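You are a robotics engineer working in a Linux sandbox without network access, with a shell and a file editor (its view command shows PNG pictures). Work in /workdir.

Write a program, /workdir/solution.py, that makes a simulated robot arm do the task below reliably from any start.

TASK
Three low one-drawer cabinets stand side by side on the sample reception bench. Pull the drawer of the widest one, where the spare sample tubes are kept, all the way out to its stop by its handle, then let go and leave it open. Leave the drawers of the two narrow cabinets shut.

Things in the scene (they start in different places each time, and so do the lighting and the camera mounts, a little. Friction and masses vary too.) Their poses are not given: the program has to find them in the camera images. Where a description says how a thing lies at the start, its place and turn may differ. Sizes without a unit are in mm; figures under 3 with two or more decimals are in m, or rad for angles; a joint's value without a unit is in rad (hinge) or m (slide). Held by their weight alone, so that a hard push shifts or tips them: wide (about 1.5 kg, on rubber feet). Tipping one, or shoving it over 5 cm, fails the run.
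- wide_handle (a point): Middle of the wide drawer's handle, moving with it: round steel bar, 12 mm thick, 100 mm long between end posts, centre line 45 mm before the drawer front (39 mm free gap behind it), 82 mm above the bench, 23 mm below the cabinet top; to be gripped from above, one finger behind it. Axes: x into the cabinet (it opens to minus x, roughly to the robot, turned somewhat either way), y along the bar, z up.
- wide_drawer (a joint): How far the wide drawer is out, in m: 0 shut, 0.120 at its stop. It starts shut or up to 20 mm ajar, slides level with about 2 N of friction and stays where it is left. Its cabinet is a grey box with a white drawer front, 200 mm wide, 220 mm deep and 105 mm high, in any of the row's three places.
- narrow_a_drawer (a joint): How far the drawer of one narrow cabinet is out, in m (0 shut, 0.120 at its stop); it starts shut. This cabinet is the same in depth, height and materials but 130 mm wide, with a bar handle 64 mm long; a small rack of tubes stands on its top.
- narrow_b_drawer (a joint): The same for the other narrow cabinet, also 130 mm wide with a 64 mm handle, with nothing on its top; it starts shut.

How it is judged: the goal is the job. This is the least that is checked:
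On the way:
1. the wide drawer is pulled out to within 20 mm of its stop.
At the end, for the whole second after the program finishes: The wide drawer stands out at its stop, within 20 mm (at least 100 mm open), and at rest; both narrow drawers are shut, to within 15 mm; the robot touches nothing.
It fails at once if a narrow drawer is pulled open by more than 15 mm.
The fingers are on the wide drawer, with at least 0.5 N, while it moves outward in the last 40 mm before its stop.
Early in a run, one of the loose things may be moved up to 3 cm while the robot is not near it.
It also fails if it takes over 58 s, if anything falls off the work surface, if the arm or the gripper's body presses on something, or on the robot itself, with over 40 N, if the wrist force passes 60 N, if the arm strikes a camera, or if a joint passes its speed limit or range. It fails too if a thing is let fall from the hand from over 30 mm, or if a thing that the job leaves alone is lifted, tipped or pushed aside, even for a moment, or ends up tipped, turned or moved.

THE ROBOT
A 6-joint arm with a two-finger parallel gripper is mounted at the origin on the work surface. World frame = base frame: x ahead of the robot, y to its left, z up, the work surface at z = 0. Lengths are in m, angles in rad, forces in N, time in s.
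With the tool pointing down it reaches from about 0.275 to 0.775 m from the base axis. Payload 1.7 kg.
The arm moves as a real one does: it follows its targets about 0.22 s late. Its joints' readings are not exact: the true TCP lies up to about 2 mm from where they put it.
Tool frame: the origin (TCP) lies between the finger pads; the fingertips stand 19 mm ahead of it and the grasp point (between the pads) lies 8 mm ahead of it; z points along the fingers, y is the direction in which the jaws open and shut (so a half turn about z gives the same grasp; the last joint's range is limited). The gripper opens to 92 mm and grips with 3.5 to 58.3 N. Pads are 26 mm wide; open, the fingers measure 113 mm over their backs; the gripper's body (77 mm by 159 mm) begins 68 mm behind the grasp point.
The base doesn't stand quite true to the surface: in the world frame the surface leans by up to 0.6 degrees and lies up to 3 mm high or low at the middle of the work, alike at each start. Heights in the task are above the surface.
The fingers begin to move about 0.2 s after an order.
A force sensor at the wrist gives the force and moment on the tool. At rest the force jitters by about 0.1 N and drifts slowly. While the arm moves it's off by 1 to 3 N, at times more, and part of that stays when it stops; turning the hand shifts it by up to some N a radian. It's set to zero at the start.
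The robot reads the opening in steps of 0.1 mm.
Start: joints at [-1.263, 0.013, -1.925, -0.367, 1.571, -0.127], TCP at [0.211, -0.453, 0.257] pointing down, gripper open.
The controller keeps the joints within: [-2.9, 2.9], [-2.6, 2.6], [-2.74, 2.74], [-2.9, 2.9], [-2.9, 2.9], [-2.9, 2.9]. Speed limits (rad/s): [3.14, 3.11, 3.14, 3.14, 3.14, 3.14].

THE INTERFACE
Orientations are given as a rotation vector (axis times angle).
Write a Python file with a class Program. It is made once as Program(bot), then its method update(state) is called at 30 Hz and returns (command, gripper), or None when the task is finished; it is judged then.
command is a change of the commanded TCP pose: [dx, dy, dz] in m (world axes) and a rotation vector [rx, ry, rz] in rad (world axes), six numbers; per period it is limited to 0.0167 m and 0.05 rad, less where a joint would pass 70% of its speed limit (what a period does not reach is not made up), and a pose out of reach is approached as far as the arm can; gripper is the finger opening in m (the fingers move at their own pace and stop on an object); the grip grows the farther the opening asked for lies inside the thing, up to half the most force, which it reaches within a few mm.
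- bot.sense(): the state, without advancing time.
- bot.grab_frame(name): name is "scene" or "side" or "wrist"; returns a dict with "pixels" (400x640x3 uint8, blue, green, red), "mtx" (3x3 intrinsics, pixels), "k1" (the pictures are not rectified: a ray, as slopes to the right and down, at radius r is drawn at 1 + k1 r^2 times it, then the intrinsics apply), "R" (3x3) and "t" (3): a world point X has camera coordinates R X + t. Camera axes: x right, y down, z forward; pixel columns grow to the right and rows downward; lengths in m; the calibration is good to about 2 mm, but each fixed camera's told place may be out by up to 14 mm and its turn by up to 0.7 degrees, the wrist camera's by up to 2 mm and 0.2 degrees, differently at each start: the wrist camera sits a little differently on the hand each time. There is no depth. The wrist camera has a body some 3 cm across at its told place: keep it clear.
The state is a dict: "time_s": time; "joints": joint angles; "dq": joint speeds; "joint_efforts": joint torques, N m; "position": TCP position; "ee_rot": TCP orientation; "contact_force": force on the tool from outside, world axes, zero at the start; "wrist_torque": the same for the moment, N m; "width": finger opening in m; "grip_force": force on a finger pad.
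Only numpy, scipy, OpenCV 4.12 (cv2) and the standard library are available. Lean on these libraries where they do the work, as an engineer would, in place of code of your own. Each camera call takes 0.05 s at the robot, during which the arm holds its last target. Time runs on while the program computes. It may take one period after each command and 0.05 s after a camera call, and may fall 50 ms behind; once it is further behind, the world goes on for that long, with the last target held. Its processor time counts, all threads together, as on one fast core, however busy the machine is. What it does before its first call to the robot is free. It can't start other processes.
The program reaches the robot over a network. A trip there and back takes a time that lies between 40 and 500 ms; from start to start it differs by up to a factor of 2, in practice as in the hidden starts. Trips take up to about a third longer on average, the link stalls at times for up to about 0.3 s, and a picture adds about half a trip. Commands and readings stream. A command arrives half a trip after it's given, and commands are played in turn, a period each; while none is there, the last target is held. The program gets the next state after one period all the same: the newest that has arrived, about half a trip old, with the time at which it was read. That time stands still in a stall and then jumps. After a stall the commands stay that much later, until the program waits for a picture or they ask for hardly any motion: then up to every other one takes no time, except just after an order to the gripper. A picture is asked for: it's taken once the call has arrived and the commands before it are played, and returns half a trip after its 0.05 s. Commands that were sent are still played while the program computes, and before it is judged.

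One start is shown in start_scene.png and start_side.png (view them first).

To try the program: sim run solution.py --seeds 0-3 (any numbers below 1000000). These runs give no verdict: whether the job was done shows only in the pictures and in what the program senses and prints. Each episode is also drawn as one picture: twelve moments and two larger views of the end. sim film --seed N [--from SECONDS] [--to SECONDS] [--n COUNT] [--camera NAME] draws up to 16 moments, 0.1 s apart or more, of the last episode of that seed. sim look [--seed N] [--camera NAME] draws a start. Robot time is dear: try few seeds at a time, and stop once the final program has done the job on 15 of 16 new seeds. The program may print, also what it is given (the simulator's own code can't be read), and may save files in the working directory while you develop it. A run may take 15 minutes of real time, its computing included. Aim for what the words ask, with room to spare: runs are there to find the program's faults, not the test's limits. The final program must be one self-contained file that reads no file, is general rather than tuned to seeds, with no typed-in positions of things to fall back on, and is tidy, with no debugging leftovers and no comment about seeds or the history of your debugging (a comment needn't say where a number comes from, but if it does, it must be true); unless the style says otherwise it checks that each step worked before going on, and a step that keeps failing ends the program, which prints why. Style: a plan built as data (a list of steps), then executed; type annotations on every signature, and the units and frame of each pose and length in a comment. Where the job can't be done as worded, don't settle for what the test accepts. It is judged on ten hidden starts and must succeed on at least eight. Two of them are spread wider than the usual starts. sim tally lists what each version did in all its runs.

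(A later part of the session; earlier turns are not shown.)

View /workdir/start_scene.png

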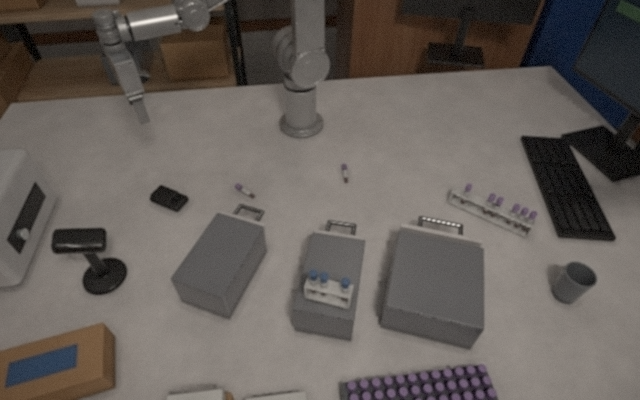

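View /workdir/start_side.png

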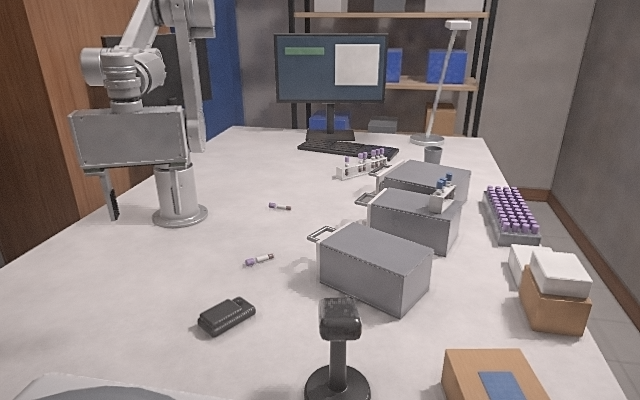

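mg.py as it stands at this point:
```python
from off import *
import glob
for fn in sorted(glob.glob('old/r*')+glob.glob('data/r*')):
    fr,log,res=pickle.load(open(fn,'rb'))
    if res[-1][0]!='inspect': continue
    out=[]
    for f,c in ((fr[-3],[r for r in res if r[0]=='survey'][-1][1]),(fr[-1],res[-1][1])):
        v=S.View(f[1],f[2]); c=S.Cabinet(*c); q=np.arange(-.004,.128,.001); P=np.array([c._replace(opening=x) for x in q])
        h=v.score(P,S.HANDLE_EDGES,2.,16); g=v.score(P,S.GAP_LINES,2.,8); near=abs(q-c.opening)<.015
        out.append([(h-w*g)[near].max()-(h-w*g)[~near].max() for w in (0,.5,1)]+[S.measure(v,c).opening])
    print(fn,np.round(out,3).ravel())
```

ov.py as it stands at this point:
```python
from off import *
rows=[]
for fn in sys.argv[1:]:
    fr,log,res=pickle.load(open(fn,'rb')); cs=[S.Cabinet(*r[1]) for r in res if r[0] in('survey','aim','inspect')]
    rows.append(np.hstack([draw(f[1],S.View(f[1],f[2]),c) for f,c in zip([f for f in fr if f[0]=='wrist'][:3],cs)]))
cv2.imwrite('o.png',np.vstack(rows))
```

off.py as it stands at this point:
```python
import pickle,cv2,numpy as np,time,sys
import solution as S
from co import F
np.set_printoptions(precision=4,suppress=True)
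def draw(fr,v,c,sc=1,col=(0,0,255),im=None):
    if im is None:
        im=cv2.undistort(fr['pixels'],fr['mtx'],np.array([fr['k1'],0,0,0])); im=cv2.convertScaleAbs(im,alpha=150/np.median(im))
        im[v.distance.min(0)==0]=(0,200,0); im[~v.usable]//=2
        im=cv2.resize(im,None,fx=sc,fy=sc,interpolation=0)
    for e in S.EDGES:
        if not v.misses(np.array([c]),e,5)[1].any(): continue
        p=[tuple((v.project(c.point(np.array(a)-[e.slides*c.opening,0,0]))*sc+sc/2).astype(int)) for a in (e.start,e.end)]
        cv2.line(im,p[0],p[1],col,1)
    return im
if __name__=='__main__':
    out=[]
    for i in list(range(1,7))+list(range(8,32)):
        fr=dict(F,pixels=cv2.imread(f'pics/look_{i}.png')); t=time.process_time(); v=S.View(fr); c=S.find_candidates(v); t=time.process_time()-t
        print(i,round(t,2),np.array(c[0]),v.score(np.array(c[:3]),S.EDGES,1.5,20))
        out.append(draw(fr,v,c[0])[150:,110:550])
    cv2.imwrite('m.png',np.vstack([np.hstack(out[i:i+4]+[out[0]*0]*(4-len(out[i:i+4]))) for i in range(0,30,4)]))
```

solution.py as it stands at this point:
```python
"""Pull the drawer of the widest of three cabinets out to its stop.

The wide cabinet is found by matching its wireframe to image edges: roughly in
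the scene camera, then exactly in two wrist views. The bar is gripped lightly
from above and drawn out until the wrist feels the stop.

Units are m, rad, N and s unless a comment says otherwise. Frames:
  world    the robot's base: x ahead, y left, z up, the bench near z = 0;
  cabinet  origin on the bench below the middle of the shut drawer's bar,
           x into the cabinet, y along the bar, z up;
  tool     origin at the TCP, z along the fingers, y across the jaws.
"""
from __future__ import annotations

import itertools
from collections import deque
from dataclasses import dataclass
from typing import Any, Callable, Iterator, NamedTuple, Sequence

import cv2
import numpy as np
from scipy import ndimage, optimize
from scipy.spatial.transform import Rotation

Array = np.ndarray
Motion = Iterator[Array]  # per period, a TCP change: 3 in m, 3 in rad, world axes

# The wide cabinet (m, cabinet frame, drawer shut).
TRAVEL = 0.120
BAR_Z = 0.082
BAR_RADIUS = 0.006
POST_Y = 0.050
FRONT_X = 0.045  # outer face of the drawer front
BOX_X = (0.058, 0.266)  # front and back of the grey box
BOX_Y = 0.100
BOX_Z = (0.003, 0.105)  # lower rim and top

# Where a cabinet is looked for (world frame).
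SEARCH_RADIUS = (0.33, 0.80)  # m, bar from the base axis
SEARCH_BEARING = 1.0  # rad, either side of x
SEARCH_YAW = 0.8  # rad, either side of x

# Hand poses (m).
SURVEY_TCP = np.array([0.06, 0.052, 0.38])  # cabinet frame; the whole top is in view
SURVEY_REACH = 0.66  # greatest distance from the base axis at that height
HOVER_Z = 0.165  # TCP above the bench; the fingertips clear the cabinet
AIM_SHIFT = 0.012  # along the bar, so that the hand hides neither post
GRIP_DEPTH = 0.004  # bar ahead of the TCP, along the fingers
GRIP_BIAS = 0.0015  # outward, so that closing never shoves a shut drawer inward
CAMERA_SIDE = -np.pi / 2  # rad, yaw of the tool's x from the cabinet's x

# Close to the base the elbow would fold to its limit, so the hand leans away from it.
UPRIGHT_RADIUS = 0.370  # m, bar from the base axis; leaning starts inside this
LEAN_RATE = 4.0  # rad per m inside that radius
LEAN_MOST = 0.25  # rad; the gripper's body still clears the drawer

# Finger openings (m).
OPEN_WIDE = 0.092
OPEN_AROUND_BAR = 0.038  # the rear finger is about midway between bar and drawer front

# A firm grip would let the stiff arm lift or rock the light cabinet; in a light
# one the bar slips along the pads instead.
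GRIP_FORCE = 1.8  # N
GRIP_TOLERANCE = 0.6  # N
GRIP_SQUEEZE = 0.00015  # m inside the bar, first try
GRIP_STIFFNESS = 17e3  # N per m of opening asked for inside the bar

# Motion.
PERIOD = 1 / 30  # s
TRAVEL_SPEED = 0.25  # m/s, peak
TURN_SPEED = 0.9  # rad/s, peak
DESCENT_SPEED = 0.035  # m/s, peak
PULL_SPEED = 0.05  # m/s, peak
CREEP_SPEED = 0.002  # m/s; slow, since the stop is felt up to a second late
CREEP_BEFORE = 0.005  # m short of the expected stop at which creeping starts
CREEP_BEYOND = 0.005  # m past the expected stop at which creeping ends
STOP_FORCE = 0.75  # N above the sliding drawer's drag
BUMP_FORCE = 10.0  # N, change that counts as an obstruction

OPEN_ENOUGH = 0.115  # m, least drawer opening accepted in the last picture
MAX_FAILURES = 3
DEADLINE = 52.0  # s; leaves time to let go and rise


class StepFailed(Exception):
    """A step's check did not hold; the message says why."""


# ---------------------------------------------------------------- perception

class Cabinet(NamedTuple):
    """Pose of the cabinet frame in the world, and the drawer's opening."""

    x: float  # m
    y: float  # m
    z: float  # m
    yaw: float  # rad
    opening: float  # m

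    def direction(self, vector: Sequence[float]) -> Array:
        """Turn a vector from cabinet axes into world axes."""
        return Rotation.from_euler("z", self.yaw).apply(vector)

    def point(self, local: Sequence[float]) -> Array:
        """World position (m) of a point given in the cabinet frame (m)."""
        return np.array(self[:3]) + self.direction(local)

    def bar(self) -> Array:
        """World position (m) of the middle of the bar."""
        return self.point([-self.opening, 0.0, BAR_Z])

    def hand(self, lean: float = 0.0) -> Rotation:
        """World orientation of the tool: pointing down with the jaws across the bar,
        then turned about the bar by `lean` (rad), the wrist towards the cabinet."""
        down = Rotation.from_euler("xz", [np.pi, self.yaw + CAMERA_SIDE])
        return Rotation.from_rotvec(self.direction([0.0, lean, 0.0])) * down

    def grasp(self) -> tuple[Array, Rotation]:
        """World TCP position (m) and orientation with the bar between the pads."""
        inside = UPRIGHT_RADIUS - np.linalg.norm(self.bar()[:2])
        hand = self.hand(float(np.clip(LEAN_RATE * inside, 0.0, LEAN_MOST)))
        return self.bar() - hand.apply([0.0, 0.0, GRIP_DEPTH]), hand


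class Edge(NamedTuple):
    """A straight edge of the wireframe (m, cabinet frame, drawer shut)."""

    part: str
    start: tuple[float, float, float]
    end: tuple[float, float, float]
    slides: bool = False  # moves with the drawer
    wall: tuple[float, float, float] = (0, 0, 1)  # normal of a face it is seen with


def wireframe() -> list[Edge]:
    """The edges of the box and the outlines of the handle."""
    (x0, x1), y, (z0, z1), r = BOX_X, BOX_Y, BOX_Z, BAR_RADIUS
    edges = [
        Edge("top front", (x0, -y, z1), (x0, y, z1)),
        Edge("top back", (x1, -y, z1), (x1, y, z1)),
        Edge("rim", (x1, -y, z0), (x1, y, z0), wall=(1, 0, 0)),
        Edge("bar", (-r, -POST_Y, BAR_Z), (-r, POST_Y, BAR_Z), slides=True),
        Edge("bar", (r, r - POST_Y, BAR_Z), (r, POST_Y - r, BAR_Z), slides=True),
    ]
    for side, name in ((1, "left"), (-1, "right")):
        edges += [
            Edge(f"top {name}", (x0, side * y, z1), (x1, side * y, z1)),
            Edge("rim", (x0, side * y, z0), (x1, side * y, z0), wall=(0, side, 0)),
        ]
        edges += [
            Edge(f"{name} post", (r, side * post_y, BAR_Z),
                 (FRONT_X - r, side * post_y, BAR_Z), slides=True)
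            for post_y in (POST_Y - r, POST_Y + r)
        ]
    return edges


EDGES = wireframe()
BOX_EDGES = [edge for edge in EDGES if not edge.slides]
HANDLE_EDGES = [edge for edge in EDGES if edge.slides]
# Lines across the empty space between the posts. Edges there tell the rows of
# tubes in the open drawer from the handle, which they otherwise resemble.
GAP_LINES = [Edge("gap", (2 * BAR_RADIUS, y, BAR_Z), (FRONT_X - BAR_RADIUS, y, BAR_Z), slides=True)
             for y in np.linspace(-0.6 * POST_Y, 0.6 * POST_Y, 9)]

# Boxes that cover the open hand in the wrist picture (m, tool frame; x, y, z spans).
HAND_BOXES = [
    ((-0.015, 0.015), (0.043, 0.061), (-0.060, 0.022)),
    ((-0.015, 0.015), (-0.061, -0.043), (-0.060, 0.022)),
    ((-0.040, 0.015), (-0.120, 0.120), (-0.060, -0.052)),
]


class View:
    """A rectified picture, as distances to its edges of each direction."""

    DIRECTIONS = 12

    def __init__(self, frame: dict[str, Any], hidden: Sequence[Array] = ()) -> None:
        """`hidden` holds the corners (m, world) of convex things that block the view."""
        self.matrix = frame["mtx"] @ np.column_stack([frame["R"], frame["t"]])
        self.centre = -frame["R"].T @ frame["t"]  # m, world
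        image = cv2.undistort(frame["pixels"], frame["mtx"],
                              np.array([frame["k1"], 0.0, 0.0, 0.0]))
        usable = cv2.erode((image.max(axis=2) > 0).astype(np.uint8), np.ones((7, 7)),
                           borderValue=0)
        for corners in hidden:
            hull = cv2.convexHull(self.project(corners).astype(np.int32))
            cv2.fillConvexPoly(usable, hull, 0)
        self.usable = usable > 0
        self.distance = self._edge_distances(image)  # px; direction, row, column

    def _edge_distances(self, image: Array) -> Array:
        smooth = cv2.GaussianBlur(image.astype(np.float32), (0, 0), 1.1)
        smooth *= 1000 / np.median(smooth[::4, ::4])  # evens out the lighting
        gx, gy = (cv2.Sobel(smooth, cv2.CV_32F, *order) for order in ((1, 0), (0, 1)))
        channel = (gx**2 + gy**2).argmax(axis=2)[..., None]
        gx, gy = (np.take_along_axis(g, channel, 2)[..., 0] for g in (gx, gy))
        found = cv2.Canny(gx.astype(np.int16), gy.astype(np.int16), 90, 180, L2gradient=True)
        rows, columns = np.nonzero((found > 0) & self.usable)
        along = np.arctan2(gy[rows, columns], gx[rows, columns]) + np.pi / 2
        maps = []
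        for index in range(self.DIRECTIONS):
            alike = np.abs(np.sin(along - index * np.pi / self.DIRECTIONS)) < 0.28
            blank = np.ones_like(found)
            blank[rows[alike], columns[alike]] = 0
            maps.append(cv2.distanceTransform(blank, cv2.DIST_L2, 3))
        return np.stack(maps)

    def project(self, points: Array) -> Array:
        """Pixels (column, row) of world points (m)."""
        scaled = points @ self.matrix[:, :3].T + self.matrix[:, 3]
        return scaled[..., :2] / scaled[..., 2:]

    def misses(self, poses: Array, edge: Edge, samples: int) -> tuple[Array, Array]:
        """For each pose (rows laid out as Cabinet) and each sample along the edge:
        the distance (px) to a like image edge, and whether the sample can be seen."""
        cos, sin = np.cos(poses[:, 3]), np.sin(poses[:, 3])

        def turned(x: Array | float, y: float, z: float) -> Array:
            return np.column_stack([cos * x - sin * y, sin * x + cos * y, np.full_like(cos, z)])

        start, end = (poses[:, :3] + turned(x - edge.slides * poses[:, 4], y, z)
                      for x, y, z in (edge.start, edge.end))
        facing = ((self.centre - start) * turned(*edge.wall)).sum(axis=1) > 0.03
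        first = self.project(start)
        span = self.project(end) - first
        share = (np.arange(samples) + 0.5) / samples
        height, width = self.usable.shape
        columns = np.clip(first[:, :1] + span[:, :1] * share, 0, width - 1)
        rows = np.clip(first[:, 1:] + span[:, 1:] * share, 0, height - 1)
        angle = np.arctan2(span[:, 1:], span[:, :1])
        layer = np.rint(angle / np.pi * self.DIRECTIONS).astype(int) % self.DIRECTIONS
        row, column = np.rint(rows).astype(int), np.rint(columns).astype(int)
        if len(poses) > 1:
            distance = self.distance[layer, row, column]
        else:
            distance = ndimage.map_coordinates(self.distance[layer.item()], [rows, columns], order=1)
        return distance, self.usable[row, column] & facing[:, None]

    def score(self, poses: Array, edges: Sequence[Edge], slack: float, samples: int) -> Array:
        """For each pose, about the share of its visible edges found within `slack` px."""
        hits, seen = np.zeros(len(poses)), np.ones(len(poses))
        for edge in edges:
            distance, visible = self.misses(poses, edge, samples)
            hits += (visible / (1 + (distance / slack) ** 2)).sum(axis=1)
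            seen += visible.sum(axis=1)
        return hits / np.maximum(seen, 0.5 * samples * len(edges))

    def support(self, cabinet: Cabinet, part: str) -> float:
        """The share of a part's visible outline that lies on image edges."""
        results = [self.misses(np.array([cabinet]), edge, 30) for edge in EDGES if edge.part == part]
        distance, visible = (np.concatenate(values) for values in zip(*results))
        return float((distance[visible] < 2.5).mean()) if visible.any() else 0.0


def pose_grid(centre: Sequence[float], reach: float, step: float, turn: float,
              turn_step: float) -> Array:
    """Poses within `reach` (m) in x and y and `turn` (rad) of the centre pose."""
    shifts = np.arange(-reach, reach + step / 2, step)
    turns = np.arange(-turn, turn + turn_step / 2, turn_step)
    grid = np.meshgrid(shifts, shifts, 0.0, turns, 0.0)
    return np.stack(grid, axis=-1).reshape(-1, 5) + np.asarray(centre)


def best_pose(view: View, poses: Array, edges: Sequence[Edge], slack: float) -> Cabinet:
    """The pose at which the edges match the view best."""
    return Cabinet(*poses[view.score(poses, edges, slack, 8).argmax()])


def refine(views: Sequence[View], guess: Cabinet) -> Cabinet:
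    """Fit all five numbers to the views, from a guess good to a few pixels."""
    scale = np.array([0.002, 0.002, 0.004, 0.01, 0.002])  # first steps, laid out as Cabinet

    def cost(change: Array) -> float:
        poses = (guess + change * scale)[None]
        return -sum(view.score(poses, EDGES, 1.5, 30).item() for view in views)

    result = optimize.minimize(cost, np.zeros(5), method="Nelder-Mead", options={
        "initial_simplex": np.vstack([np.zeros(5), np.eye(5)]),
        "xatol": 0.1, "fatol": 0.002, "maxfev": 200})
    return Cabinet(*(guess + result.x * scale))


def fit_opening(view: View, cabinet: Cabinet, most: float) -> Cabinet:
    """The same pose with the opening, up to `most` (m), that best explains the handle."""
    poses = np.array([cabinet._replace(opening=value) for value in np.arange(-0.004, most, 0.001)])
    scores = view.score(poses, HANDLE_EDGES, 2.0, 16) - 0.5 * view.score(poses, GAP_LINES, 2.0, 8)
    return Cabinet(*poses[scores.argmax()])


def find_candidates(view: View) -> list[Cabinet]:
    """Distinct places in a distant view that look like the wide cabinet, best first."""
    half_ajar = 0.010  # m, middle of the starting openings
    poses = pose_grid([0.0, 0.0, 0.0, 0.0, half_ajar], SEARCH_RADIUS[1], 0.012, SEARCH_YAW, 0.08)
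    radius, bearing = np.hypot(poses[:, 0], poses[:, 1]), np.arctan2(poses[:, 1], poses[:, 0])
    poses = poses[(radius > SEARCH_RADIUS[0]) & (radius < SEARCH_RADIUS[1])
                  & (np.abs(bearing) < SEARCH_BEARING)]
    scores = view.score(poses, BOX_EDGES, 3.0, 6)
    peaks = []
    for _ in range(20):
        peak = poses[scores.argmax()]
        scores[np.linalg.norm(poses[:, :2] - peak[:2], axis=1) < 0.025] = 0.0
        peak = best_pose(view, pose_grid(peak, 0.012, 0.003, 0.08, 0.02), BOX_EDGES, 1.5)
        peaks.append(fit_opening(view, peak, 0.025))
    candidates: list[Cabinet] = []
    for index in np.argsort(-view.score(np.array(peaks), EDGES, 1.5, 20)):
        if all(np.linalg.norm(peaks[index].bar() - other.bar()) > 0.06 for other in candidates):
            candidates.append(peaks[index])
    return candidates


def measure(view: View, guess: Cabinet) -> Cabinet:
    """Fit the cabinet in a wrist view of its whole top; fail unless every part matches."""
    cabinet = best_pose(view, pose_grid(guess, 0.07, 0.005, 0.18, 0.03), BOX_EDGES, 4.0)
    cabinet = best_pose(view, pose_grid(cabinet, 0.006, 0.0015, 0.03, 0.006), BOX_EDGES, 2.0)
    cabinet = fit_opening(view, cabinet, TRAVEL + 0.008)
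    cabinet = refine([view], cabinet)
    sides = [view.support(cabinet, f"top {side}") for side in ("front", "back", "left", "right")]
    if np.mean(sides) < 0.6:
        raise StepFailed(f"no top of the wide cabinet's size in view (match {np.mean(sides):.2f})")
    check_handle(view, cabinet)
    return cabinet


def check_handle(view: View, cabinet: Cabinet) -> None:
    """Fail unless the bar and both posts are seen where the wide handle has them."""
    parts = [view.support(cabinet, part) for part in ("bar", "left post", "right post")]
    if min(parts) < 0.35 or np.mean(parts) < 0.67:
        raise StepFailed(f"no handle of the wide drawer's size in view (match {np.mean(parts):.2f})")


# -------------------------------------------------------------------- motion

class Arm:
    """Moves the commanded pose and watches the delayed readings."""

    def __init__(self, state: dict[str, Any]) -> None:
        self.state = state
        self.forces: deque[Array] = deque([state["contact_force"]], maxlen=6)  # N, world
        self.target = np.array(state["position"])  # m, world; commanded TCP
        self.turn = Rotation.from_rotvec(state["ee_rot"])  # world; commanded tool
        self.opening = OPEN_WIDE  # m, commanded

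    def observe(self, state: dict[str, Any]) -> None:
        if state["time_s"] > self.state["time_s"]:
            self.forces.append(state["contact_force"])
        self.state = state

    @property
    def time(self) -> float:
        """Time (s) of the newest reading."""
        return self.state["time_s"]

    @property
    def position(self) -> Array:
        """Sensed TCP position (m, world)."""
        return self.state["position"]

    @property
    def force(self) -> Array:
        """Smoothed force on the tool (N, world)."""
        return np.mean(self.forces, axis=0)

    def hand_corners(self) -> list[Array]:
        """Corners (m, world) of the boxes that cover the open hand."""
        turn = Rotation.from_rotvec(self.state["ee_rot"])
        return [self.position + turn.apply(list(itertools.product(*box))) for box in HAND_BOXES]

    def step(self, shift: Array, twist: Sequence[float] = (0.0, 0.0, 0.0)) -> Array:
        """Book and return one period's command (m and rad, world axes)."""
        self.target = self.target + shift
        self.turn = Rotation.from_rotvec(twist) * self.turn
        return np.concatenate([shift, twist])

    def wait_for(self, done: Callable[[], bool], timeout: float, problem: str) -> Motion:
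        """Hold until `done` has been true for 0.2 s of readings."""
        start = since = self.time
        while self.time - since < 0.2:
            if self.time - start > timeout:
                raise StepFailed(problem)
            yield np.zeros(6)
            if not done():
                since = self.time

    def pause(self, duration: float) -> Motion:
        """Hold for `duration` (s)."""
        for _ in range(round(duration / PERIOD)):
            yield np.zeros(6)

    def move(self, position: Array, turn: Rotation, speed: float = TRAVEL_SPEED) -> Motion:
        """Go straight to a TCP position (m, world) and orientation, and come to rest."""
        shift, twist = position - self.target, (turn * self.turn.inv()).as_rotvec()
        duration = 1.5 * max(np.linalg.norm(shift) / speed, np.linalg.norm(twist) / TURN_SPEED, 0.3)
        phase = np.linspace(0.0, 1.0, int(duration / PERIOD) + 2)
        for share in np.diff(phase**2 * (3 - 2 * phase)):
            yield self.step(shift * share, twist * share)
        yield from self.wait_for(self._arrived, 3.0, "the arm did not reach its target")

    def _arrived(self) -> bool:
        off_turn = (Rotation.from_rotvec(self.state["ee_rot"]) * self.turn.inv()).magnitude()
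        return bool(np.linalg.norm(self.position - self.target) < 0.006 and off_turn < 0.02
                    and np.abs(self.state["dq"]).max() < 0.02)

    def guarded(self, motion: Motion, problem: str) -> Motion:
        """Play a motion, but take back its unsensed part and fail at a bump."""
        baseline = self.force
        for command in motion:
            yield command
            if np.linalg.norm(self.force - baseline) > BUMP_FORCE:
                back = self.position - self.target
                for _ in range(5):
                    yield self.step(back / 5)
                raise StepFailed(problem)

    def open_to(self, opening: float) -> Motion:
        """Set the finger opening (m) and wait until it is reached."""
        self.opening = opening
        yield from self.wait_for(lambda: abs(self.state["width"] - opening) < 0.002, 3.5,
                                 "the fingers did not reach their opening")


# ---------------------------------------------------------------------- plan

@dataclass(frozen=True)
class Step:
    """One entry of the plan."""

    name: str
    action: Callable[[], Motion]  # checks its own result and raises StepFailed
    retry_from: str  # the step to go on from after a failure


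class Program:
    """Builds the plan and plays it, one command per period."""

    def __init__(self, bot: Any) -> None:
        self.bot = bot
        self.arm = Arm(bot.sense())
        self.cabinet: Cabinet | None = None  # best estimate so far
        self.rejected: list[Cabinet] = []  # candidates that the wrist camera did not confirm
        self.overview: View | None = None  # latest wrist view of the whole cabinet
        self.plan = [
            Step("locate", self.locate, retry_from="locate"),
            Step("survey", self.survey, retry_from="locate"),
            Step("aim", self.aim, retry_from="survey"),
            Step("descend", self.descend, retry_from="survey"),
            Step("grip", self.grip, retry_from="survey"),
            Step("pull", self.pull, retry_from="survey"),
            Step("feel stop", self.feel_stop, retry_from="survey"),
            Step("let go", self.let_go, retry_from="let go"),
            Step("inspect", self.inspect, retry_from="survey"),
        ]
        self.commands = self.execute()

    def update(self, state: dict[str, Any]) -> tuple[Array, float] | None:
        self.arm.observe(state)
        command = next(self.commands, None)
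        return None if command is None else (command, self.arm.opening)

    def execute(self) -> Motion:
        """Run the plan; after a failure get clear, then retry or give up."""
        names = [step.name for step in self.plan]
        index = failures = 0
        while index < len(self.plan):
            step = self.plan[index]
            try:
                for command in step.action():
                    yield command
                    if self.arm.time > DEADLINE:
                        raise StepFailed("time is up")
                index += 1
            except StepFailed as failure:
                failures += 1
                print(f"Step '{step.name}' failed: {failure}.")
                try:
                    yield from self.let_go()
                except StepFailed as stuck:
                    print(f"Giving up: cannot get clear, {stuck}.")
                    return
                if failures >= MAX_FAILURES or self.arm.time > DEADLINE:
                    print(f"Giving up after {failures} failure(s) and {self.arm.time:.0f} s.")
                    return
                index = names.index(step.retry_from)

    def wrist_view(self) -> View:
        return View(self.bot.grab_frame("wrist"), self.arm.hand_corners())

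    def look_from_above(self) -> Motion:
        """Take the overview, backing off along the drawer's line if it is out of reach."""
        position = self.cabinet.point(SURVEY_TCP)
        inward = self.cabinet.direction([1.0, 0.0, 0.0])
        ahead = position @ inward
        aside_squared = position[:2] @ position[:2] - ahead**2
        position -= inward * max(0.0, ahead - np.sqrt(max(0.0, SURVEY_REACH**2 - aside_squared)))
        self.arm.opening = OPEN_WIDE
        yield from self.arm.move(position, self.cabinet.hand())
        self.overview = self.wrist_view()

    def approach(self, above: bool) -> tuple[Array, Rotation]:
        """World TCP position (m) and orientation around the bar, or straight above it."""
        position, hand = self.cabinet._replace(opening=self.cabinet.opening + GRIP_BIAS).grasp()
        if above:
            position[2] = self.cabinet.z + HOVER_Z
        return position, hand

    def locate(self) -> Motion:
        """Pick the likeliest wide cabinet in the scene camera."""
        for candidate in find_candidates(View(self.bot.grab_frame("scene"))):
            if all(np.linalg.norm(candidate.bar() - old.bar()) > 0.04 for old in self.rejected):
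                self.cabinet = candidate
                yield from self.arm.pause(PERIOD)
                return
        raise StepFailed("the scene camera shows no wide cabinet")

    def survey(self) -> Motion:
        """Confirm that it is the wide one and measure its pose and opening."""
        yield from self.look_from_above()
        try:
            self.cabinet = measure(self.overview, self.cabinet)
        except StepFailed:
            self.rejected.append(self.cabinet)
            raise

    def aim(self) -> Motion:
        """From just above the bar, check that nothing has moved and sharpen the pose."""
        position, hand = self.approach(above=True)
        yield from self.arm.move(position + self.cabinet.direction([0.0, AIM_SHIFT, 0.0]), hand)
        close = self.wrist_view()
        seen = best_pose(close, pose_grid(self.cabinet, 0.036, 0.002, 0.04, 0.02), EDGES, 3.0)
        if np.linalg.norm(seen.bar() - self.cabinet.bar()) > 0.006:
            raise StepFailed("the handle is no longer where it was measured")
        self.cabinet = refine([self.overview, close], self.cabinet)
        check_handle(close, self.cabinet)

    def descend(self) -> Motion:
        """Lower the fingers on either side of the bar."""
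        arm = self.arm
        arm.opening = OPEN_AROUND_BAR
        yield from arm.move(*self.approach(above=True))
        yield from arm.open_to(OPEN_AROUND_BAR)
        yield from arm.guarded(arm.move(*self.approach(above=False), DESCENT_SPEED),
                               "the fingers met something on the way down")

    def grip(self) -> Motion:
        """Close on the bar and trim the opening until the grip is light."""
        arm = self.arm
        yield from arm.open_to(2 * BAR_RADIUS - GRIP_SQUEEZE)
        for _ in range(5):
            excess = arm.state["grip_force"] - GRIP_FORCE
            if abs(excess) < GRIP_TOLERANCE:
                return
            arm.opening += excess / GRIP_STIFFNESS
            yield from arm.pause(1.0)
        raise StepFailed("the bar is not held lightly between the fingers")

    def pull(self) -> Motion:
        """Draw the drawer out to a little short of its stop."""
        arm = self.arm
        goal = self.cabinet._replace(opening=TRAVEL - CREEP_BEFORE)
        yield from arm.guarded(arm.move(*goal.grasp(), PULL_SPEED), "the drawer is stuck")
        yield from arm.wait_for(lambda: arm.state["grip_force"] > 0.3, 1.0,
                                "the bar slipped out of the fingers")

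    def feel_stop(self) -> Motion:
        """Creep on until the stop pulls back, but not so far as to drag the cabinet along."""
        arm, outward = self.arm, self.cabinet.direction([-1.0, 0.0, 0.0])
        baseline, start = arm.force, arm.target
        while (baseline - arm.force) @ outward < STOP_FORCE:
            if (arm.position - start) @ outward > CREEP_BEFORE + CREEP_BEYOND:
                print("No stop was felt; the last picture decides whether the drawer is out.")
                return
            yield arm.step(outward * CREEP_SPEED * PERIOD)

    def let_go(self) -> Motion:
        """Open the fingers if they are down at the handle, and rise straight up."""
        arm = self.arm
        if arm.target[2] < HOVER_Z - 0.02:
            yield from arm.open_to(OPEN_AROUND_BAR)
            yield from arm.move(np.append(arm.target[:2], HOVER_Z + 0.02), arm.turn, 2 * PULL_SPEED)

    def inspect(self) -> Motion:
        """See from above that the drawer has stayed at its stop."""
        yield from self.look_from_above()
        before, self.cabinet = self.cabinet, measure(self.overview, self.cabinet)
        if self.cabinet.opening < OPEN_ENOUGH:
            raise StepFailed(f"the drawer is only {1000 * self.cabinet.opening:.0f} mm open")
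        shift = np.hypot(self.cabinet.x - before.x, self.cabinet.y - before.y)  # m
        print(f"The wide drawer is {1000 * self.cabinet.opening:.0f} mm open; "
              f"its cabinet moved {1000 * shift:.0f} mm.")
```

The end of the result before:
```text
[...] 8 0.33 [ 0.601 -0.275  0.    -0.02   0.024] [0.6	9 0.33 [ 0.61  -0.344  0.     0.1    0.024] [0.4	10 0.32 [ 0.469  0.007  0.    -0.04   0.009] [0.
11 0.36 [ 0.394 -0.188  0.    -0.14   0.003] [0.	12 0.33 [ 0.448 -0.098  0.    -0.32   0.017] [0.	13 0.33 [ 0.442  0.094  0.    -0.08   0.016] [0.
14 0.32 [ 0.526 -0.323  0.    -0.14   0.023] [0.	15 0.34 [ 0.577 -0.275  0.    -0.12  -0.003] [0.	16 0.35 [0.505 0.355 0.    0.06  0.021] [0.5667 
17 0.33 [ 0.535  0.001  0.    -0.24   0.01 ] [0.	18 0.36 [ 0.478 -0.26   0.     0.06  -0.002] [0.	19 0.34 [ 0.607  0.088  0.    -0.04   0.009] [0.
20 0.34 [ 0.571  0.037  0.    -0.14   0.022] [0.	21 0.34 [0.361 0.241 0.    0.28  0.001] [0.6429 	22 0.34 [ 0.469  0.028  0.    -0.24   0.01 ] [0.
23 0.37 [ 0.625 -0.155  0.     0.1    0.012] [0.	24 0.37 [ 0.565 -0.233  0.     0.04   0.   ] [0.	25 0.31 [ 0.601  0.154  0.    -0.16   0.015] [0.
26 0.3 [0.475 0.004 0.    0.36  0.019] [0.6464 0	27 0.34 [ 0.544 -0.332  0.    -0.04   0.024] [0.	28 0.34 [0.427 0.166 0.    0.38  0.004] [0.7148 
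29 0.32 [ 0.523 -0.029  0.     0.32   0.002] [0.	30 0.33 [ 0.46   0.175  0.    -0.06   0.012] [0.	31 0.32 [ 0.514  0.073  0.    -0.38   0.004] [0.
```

```bash
cd /workdir; mv data/r* old/; cat solution.py tail.py > dbg.py; sim run dbg.py --seeds 201,207 | grep -vE '^    (descend|pull|let go)'; python3 mg.py | head -2; python3 ov.py data/r*
```

View /workdir/o.png

```text
seed 201: ran (32.19 s, 0.68 s of it while the program computed)
  peaks (forces smoothed over 0.04 s; joint_speed as a share of its limit): {'wrist_N': 4.85, 'joint_speed': 0.31}
  printed:
       sup [1.0, 1.0, 1.0, 0.87, 1.0, 1.0, 1.0]
    survey 7.4 [ 0.5416  0.3855 -0.0025 -0.1581  0.0045] err [-0.  -0.4  0.7] F [ 0.5 -0.1  0.1] 0.0919 0.0
    aim 10.4 [ 0.5404  0.3863 -0.0005 -0.1592  0.0041] err [0.  0.1 1.2] F [0.4 0.1 0.2] 0.0919 0.0
    grip 17.2 [ 0.5404  0.3863 -0.0005 -0.1592  0.0041] err [ 0.2 -0.3  0.6] F [ 2.8  1.3 -0.9] 0.0119 1.9
    feel stop 24.7 [ 0.5404  0.3863 -0.0005 -0.1592  0.0041] err [ 1.3 -0.5  0.5] F [ 3.6 -0.1 -3.5] 0.0119 2.1
    The wide drawer is 118 mm open; its cabinet moved 2 mm.
       sup [0.97, 1.0, 1.0, 0.8, 1.0, 0.93, 1.0]
    inspect 30.1 [ 0.5381  0.3868 -0.0007 -0.1618  0.1184] err [-0.1 -0.3  0.8] F [ 0.6 -0.   0.1] 0.0919 0.0
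    data/r218296604.pkl q3min -2.2359727467284434
seed 207: ran (31.84 s, 0.76 s of it while the program computed)
  peaks (forces smoothed over 0.04 s; joint_speed as a share of its limit): {'wrist_N': 6.14, 'joint_speed': 0.3}
  printed:
       sup [1.0, 1.0, 1.0, 1.0, 1.0, 0.9, 0.52]
    survey 5.0 [ 0.6018 -0.1982 -0.0033  0.1754  0.017 ] err [-0.2 -0.3  0.8] F [-0.4 -0.2 -0.3] 0.0919 0.0
    aim 8.1 [ 0.6015 -0.1967 -0.0005  0.1735  0.0151] err [0.4 0.  1.2] F [-0.1 -0.3  0. ] 0.0919 0.0
    grip 15.5 [ 0.6015 -0.1967 -0.0005  0.1735  0.0151] err [ 0.1 -0.2  0.5] F [ 1.9 -0.6 -0.9] 0.0119 1.8
    feel stop 23.4 [ 0.6015 -0.1967 -0.0005  0.1735  0.0151] err [1.5 0.1 0.6] F [ 2.9 -0.6 -3.2] 0.0119 2.2
    The wide drawer is 122 mm open; its cabinet moved 3 mm.
       sup [1.0, 1.0, 1.0, 0.87, 1.0, 0.68, 0.75]
    inspect 29.6 [ 0.5996 -0.1949 -0.0019  0.1661  0.122 ] err [-0.1 -0.2  0.9] F [-0.3 -0.3 -0. ] 0.0919 0.0
    data/r218296587.pkl q3min -2.0530809226030575
seed 201 drawn, picture: /workdir/pics/film_24_201.png
seed 207 drawn, picture: /workdir/pics/film_24_207.png
2 run
data/r218296587.pkl [0.259 0.262 0.264 0.017 0.04  0.286 0.28  0.121]
data/r218296604.pkl [0.405 0.393 0.382 0.005 0.143 0.393 0.41  0.119]
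```

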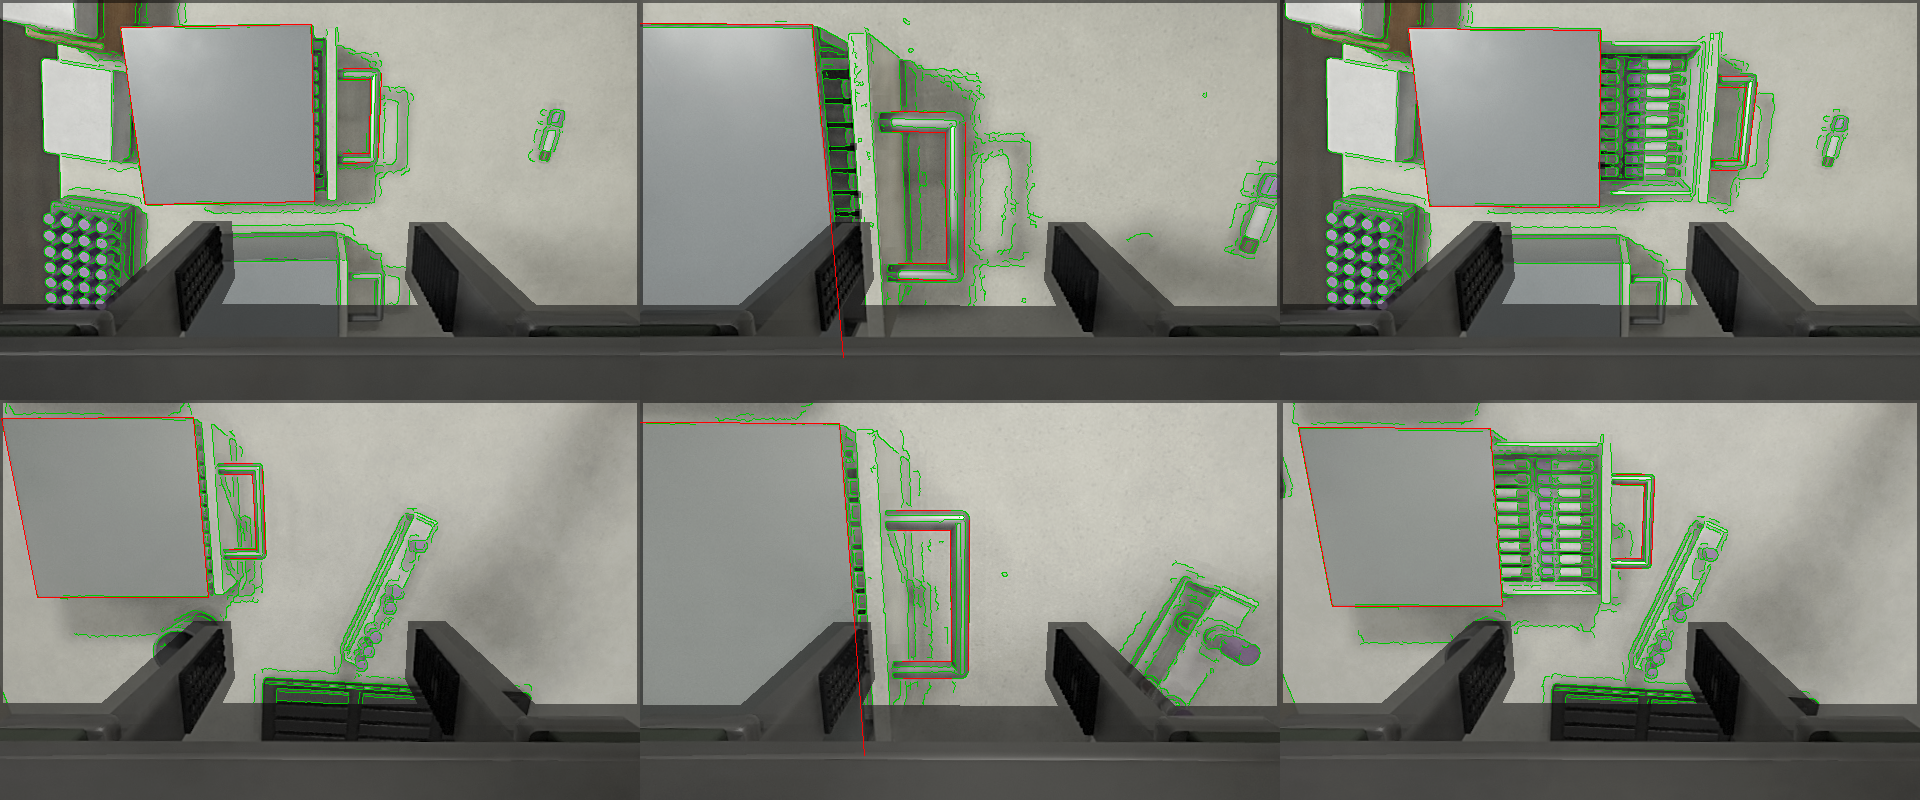

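```bash
cd /workdir; python3 - <<'E'
s=open('solution.py').read()
def rep(a,b):
    global s
    assert s.count(a)==1,a
    s=s.replace(a,b)
rep('''        position -= inward * max(0.0, ahead - np.sqrt(max(0.0, SURVEY_REACH**2 - aside_squared)))
        self.arm.opening = OPEN_WIDE
        yield from self.arm.move(position, self.cabinet.hand())
''','''        back_off = max(0.0, ahead - np.sqrt(max(0.0, SURVEY_REACH**2 - aside_squared)))  # m
        lean = -np.arctan2(back_off, SURVEY_TCP[2] - BOX_Z[1])  # rad; keeps the top in view
        self.arm.opening = OPEN_WIDE
        yield from self.arm.move(position - inward * back_off, self.cabinet.hand(lean))
''')
rep('SURVEY_REACH = 0.66','SURVEY_REACH = 0.67')
rep('min(parts) < 0.35 or np.mean(parts) < 0.67','min(parts) < 0.25 or np.mean(parts) < 0.6')
rep('np.mean(sides) < 0.6:','np.mean(sides) < 0.65:')
open('solution.py','w').write(s)
E
sim run solution.py --seeds 300-307
```

```text
seed 300: ran (30.11 s, 0.62 s of it while the program computed)
  peaks (forces smoothed over 0.04 s; joint_speed as a share of its limit): {'wrist_N': 4.72, 'joint_speed': 0.3}
  printed:
    The wide drawer is 118 mm open; its cabinet moved 3 mm.
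seed 301: ran (28.38 s, 0.57 s of it while the program computed)
  peaks (forces smoothed over 0.04 s; joint_speed as a share of its limit): {'wrist_N': 4.93, 'joint_speed': 0.22}
  printed:
    The wide drawer is 121 mm open; its cabinet moved 1 mm.
seed 302: ran (29.97 s, 0.64 s of it while the program computed)
  peaks (forces smoothed over 0.04 s; joint_speed as a share of its limit): {'wrist_N': 5.44, 'joint_speed': 0.27}
  printed:
    The wide drawer is 119 mm open; its cabinet moved 1 mm.
seed 303: ran (29.8 s, 0.64 s of it while the program computed)
  peaks (forces smoothed over 0.04 s; joint_speed as a share of its limit): {'wrist_N': 5.19, 'joint_speed': 0.27}
  printed:
    The wide drawer is 121 mm open; its cabinet moved 1 mm.
seed 304: ran (32.24 s, 0.66 s of it while the program computed)
  peaks (forces smoothed over 0.04 s; joint_speed as a share of its limit): {'wrist_N': 4.59, 'joint_speed': 0.31}
  printed:
    The wide drawer is 120 mm open; its cabinet moved 1 mm.
seed 305: ran (24.54 s, 0.55 s of it while the program computed)
  peaks (forces smoothed over 0.04 s; joint_speed as a share of its limit): {'wrist_N': 1.07, 'joint_speed': 0.31}
  printed:
    Step 'aim' failed: the handle is no longer where it was measured.
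    Step 'aim' failed: the handle is no longer where it was measured.
    Step 'aim' failed: the handle is no longer where it was measured.
    Giving up after 3 failure(s) and 22 s.
seed 306: ran (29.37 s, 0.68 s of it while the program computed)
  peaks (forces smoothed over 0.04 s; joint_speed as a share of its limit): {'wrist_N': 7.17, 'joint_speed': 0.25}
  printed:
    The wide drawer is 121 mm open; its cabinet moved 2 mm.
seed 307: ran (26.47 s, 0.68 s of it while the program computed)
  peaks (forces smoothed over 0.04 s; joint_speed as a share of its limit): {'wrist_N': 5.51, 'joint_speed': 0.23}
  printed:
    The wide drawer is 120 mm open; its cabinet moved 1 mm.
seed 300 drawn, picture: /workdir/pics/film_32_300.png
seed 301 drawn, picture: /workdir/pics/film_32_301.png
seed 302 drawn, picture: /workdir/pics/film_32_302.png
seed 303 drawn, picture: /workdir/pics/film_32_303.png
seed 304 drawn, picture: /workdir/pics/film_32_304.png
seed 305 drawn, picture: /workdir/pics/film_32_305.png
seed 306 drawn, picture: /workdir/pics/film_32_306.png
seed 307 drawn, picture: /workdir/pics/film_32_307.png
8 run
```

```bash
cd /workdir; mv data/r* old/; cat solution.py tail.py | sed 's/^MAX_FAILURES = 3/MAX_FAILURES = 1/' > dbg.py; sim run dbg.py --seeds 305; cat > d.py <<'E'
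from off import *
import glob
fr,log,res=pickle.load(open(glob.glob('data/r*')[0],'rb')); c=S.Cabinet(*res[-1][1])
v=[S.View(f[1],f[2]) for f in fr[1:3]]
P=S.pose_grid(c,.036,.002,.04,.02); seen=S.best_pose(v[1],P,S.EDGES,3.); print(np.array(c),np.array(seen),v[1].score(np.array([c,seen]),S.EDGES,3.,8))
cv2.imwrite('o.png',np.vstack([draw(fr[1][1],v[0],c,2),draw(fr[2][1],v[1],seen,2,(255,0,0),draw(fr[2][1],v[1],c,2))]))
E
python3 d.py
```

View /workdir/o.png

```text
seed 305: ran (12.57 s, 0.4 s of it while the program computed)
  peaks (forces smoothed over 0.04 s; joint_speed as a share of its limit): {'wrist_N': 1.07, 'joint_speed': 0.31}
  printed:
       sup [1.0, 0.87, 1.0, 0.93, 0.97, 1.0, 1.0]
    survey 7.3 [ 0.596   0.3518  0.0007 -0.2492  0.0081] err [-0.1 -0.4  0.6] F [-0.1 -0.2  0.2] 0.0919 0.0
    Step 'aim' failed: the handle is no longer where it was measured.
    Giving up after 1 failure(s) and 10 s.
    data/r218407101.pkl q3min -2.384727012188697
seed 305 drawn, picture: /workdir/pics/film_33_305.png
1 run
[ 0.596   0.3518  0.0007 -0.2492  0.0081] [ 0.59    0.3518  0.0007 -0.2292  0.0081] [0.6246 0.845 ]
```

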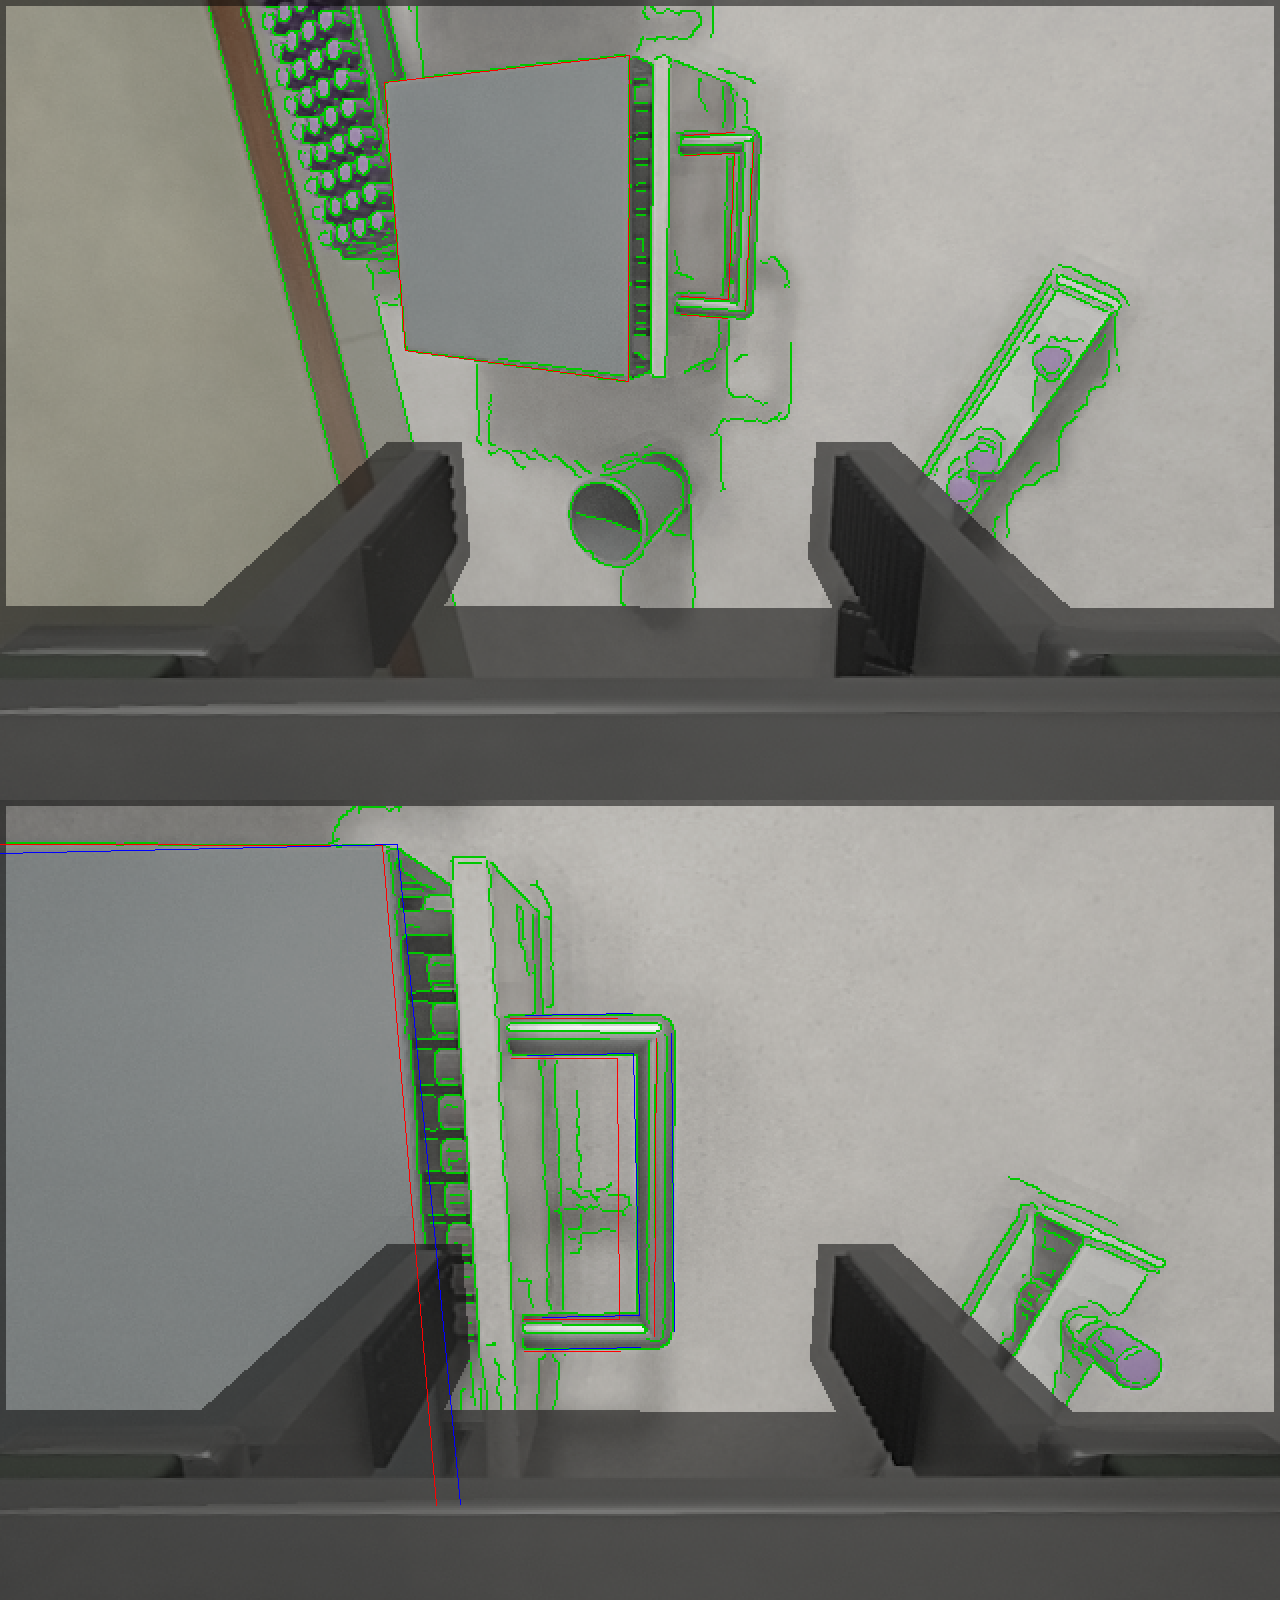

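```bash
cd /workdir; python3 - <<'E'
s=open('solution.py').read()
def rep(a,b):
    global s
    assert s.count(a)==1,a
    s=s.replace(a,b)
rep('''  # normal of a face it is seen with
''','''  # normal of a face it is seen with

    def weight(self) -> float:
        """Say in a match: short edges count less than the bar, longer ones no more."""
        return min(1.0, math.dist(self.start, self.end) / (2 * POST_Y))
''')
rep('import itertools\n','import itertools\nimport math\n')
rep('''        hits, seen = np.zeros(len(poses)), np.ones(len(poses))
''','''        hits, seen = np.zeros(len(poses)), np.zeros(len(poses))
''')
rep('''            hits += (visible / (1 + (distance / slack) ** 2)).sum(axis=1)
            seen += visible.sum(axis=1)
        return hits / np.maximum(seen, 0.5 * samples * len(edges))''','''            hits += edge.weight() * (visible / (1 + (distance / slack) ** 2)).mean(axis=1)
            seen += edge.weight() * visible.mean(axis=1)
        return hits / np.maximum(seen, 0.5 * sum(edge.weight() for edge in edges))''')
rep('def check_handle(','''def sharpen(overview: View, close: View, guess: Cabinet) -> Cabinet:
    """Correct the overview's fit with a close view, which has the last word on the bar."""
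    seen = best_pose(close, pose_grid(guess, 0.036, 0.002, 0.04, 0.02), EDGES, 3.0)
    if np.linalg.norm(seen.bar() - guess.bar()) > MOVED:
        raise StepFailed("the handle is no longer where it was measured")
    outward = (seen.bar() - guess.bar()) @ guess.direction([-1.0, 0.0, 0.0])
    cabinet = refine([overview, close], guess._replace(opening=guess.opening + outward))
    cabinet = best_pose(close, pose_grid(cabinet, MOVED, 0.0005, 0.0, 1.0), EDGES, 2.0)
    check_handle(close, cabinet)
    return cabinet


def check_handle(''')
a=s.index('        close = self.wrist_view()'); b=s.index('\n    def descend')
s=s[:a]+'        self.cabinet = sharpen(self.overview, self.wrist_view(), self.cabinet)\n'+s[b:]
rep('OPEN_ENOUGH = ','MOVED = 0.012  # m between two views; more than this and the cabinet is measured afresh\nOPEN_ENOUGH = ')
open('solution.py','w').write(s)
E
cat > rp.py <<'E'
from off import *
import glob
rng=np.random.default_rng(0)
for fn in sorted(glob.glob('old/r*')+glob.glob('data/r*')):
    fr,log,res=pickle.load(open(fn,'rb'))
    if '218081048' in fn: fr=fr[2:]
    V=[S.View(f[1],f[2]) if f[0]=='wrist' else S.View(f[1]) for f in fr]
    cs=S.find_candidates(V[0]); sc=V[0].score(np.array(cs[:2]),S.EDGES,1.5,20)
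    a=S.measure(V[1],cs[0]); b=S.sharpen(V[1],V[2],a); E=[];E2=[]
    for k in range(6):
        try:
            g=S.Cabinet(*(np.array(a)+rng.uniform(-1,1,5)*[.045,.045,0,.08,0]))._replace(z=0.); m=S.measure(V[1],g); m=S.sharpen(V[1],V[2],m); E.append(np.r_[np.linalg.norm((m.bar()-b.bar())[:2]),abs(m.z-b.z),abs(m.opening-b.opening),abs(m.yaw-b.yaw)])
            m=S.sharpen(V[1],V[2],S.Cabinet(*(np.array(a)+rng.uniform(-1,1,5)*[.004,.004,0,0,.003]))); E2.append(np.linalg.norm((m.bar()-b.bar())[:2]))
        except S.StepFailed as e: print('   FAIL',e)
    o=[S.measure(V[-1],S.Cabinet(*(np.array(b)+rng.uniform(-1,1,5)*[.004,.004,.002,.01,0]))).opening for k in range(4)] if res[-1][0]=='inspect' else []
    print(fn[-10:-4],sc.round(2),'d',(1000*(b.bar()-a.bar())).round(1),'q',np.round([1000*a.opening,1000*b.opening],1),'spread',(1000*np.max(E,0)).round(1),round(1000*max(E2),1),'end',np.round(np.array(o)*1000))
E
OMP_NUM_THREADS=1 python3 rp.py; OMP_NUM_THREADS=1 python3 off.py | cut -c1-70 | paste - -
```

```text
407101 [0.62 0.47] d [-5.8  0.7 -0.6] q [ 8.2 14.1] spread [0.1 0.6 0.6 1.1] 2.0 end []
774409 [0.71 0.44] d [0.5 0.8 0.9] q [13.8 13.4] spread [0.3 1.  0.3 3.7] 0.5 end [122. 122. 122. 121.]
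779566 [0.75 0.42] d [-0.7  0.2 -2.1] q [7.4 8.1] spread [0.1 0.3 0.6 0.4] 0.2 end []
875960 [0.75 0.42] d [-0.7  0.2 -2.1] q [7.4 8.1] spread [0.1 0.3 0.1 0.9] 0.1 end [119. 121. 121. 119.]
014630 [0.59 0.46] d [-0.3  0.9  0.2] q [17.3 18.5] spread [1.9 0.4 2.  2. ] 2.1 end [121. 121. 121. 120.]
016055 [0.68 0.43] d [-0.1  1.4 -2.2] q [5.  5.4] spread [0.2 0.1 0.2 1.3] 0.8 end [119. 121. 121. 121.]
016490 [0.69 0.46] d [-1.2  1.4 -1.6] q [19.4 21.1] spread [0.5 0.4 0.1 0.7] 0.5 end [120. 120. 120. 120.]
017359 [0.76 0.46] d [-0.7  1.1  0.7] q [12.7 12.7] spread [0.2 2.3 1.  4. ] 0.3 end [119. 119. 119. 119.]
081048 [0.62 0.45] d [-0.8 -0.2  0.9] q [17.1 18.7] spread [0.5 0.6 0.5 1. ] 2.1 end [121. 121. 121. 121.]
126206 [0.75 0.45] d [1.1 0.  2.3] q [2.3 0.7] spread [0.2 0.3 0.2 1.8] 0.4 end [118. 118. 118. 118.]
127402 [0.68 0.42] d [ 0.5  0.6 -0.5] q [9.7 9.4] spread [0.1 0.3 0.1 0.6] 0.2 end [120. 120. 120. 120.]
130058 [0.73 0.46] d [0.5 0.6 2.6] q [6.9 6.6] spread [0.1 0.6 0.2 1.4] 0.2 end [120. 120. 120. 121.]
130868 [0.74 0.49] d [-0.5  0.3  0.2] q [2.8 3.1] spread [0.1 0.4 0.3 0.7] 0.1 end [120. 120. 119. 119.]
296587 [0.66 0.49] d [-4.3  0.6  1.9] q [16.4 17.6] spread [5.8 0.7 3.8 2.5] 5.7 end [121. 121. 120. 121.]
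296604 [0.67 0.44] d [-0.7  0.9  2.1] q [4.8 3.9] spread [0.1 0.1 0.1 0.9] 0.3 end [118. 118. 119. 119.]
1 0.34 [ 0.544 -0.254  0.     0.06   0.014] [0.7233 0.4899 0.455 ]	2 0.34 [0.457 0.115 0.    0.32  0.008] [0.7023 0.4633 0.4518]
3 0.33 [ 0.469  0.097  0.    -0.4    0.017] [0.7165 0.4657 0.4033]	4 0.33 [ 0.463  0.34   0.    -0.04   0.024] [0.6151 0.5022 0.4689]
5 0.34 [ 0.625  0.013  0.    -0.14   0.016] [0.6896 0.4817 0.4668]	6 0.34 [ 0.553 -0.149  0.     0.14   0.013] [0.6836 0.4899 0.4243]
8 0.32 [ 0.601 -0.275  0.    -0.02   0.013] [0.6687 0.4397 0.438 ]	9 0.32 [ 0.61  -0.338  0.     0.06   0.024] [0.5053 0.4279 0.3759]
10 0.32 [ 0.469  0.007  0.    -0.04  -0.002] [0.6696 0.4104 0.376 ]	11 0.32 [ 0.394 -0.188  0.    -0.14   0.   ] [0.6378 0.4209 0.4062]
12 0.34 [ 0.448 -0.098  0.    -0.32   0.015] [0.5634 0.4469 0.4037]	13 0.33 [ 0.442  0.094  0.    -0.08   0.014] [0.6712 0.4892 0.4099]
14 0.34 [ 0.526 -0.323  0.    -0.14   0.022] [0.6822 0.4953 0.4217]	15 0.33 [ 0.577 -0.275  0.    -0.12  -0.003] [0.6638 0.4241 0.3964]
16 0.34 [0.505 0.355 0.    0.06  0.021] [0.6403 0.4786 0.419 ]	17 0.33 [ 0.535  0.001  0.    -0.24   0.008] [0.7241 0.4417 0.395 ]
18 0.33 [ 0.478 -0.26   0.     0.06  -0.002] [0.7047 0.5205 0.4192]	19 0.31 [ 0.607  0.088  0.    -0.04   0.009] [0.6581 0.4649 0.4179]
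20 0.32 [ 0.571  0.037  0.    -0.14   0.011] [0.6223 0.4402 0.4299]	21 0.36 [0.361 0.241 0.    0.28  0.001] [0.7075 0.4744 0.3897]
22 0.33 [ 0.469  0.028  0.    -0.24   0.001] [0.7291 0.4521 0.4182]	23 0.32 [ 0.625 -0.155  0.     0.1    0.012] [0.7172 0.5179 0.4618]
24 0.32 [ 0.565 -0.233  0.     0.04   0.   ] [0.7772 0.4895 0.4452]	25 0.33 [ 0.601  0.154  0.    -0.16   0.015] [0.6292 0.4324 0.4312]
26 0.34 [0.475 0.013 0.    0.32  0.021] [0.6828 0.4468 0.4455]	27 0.34 [ 0.544 -0.332  0.    -0.04   0.024] [0.7423 0.4731 0.4646]
28 0.35 [0.427 0.166 0.    0.38  0.002] [0.7251 0.4447 0.4356]	29 0.35 [ 0.523 -0.029  0.     0.32   0.002] [0.5842 0.4439 0.4399]
30 0.34 [ 0.46   0.175  0.    -0.06   0.01 ] [0.5639 0.5054 0.4869]	31 0.39 [ 0.514  0.073  0.    -0.38   0.004] [0.6649 0.4965 0.4636]
```

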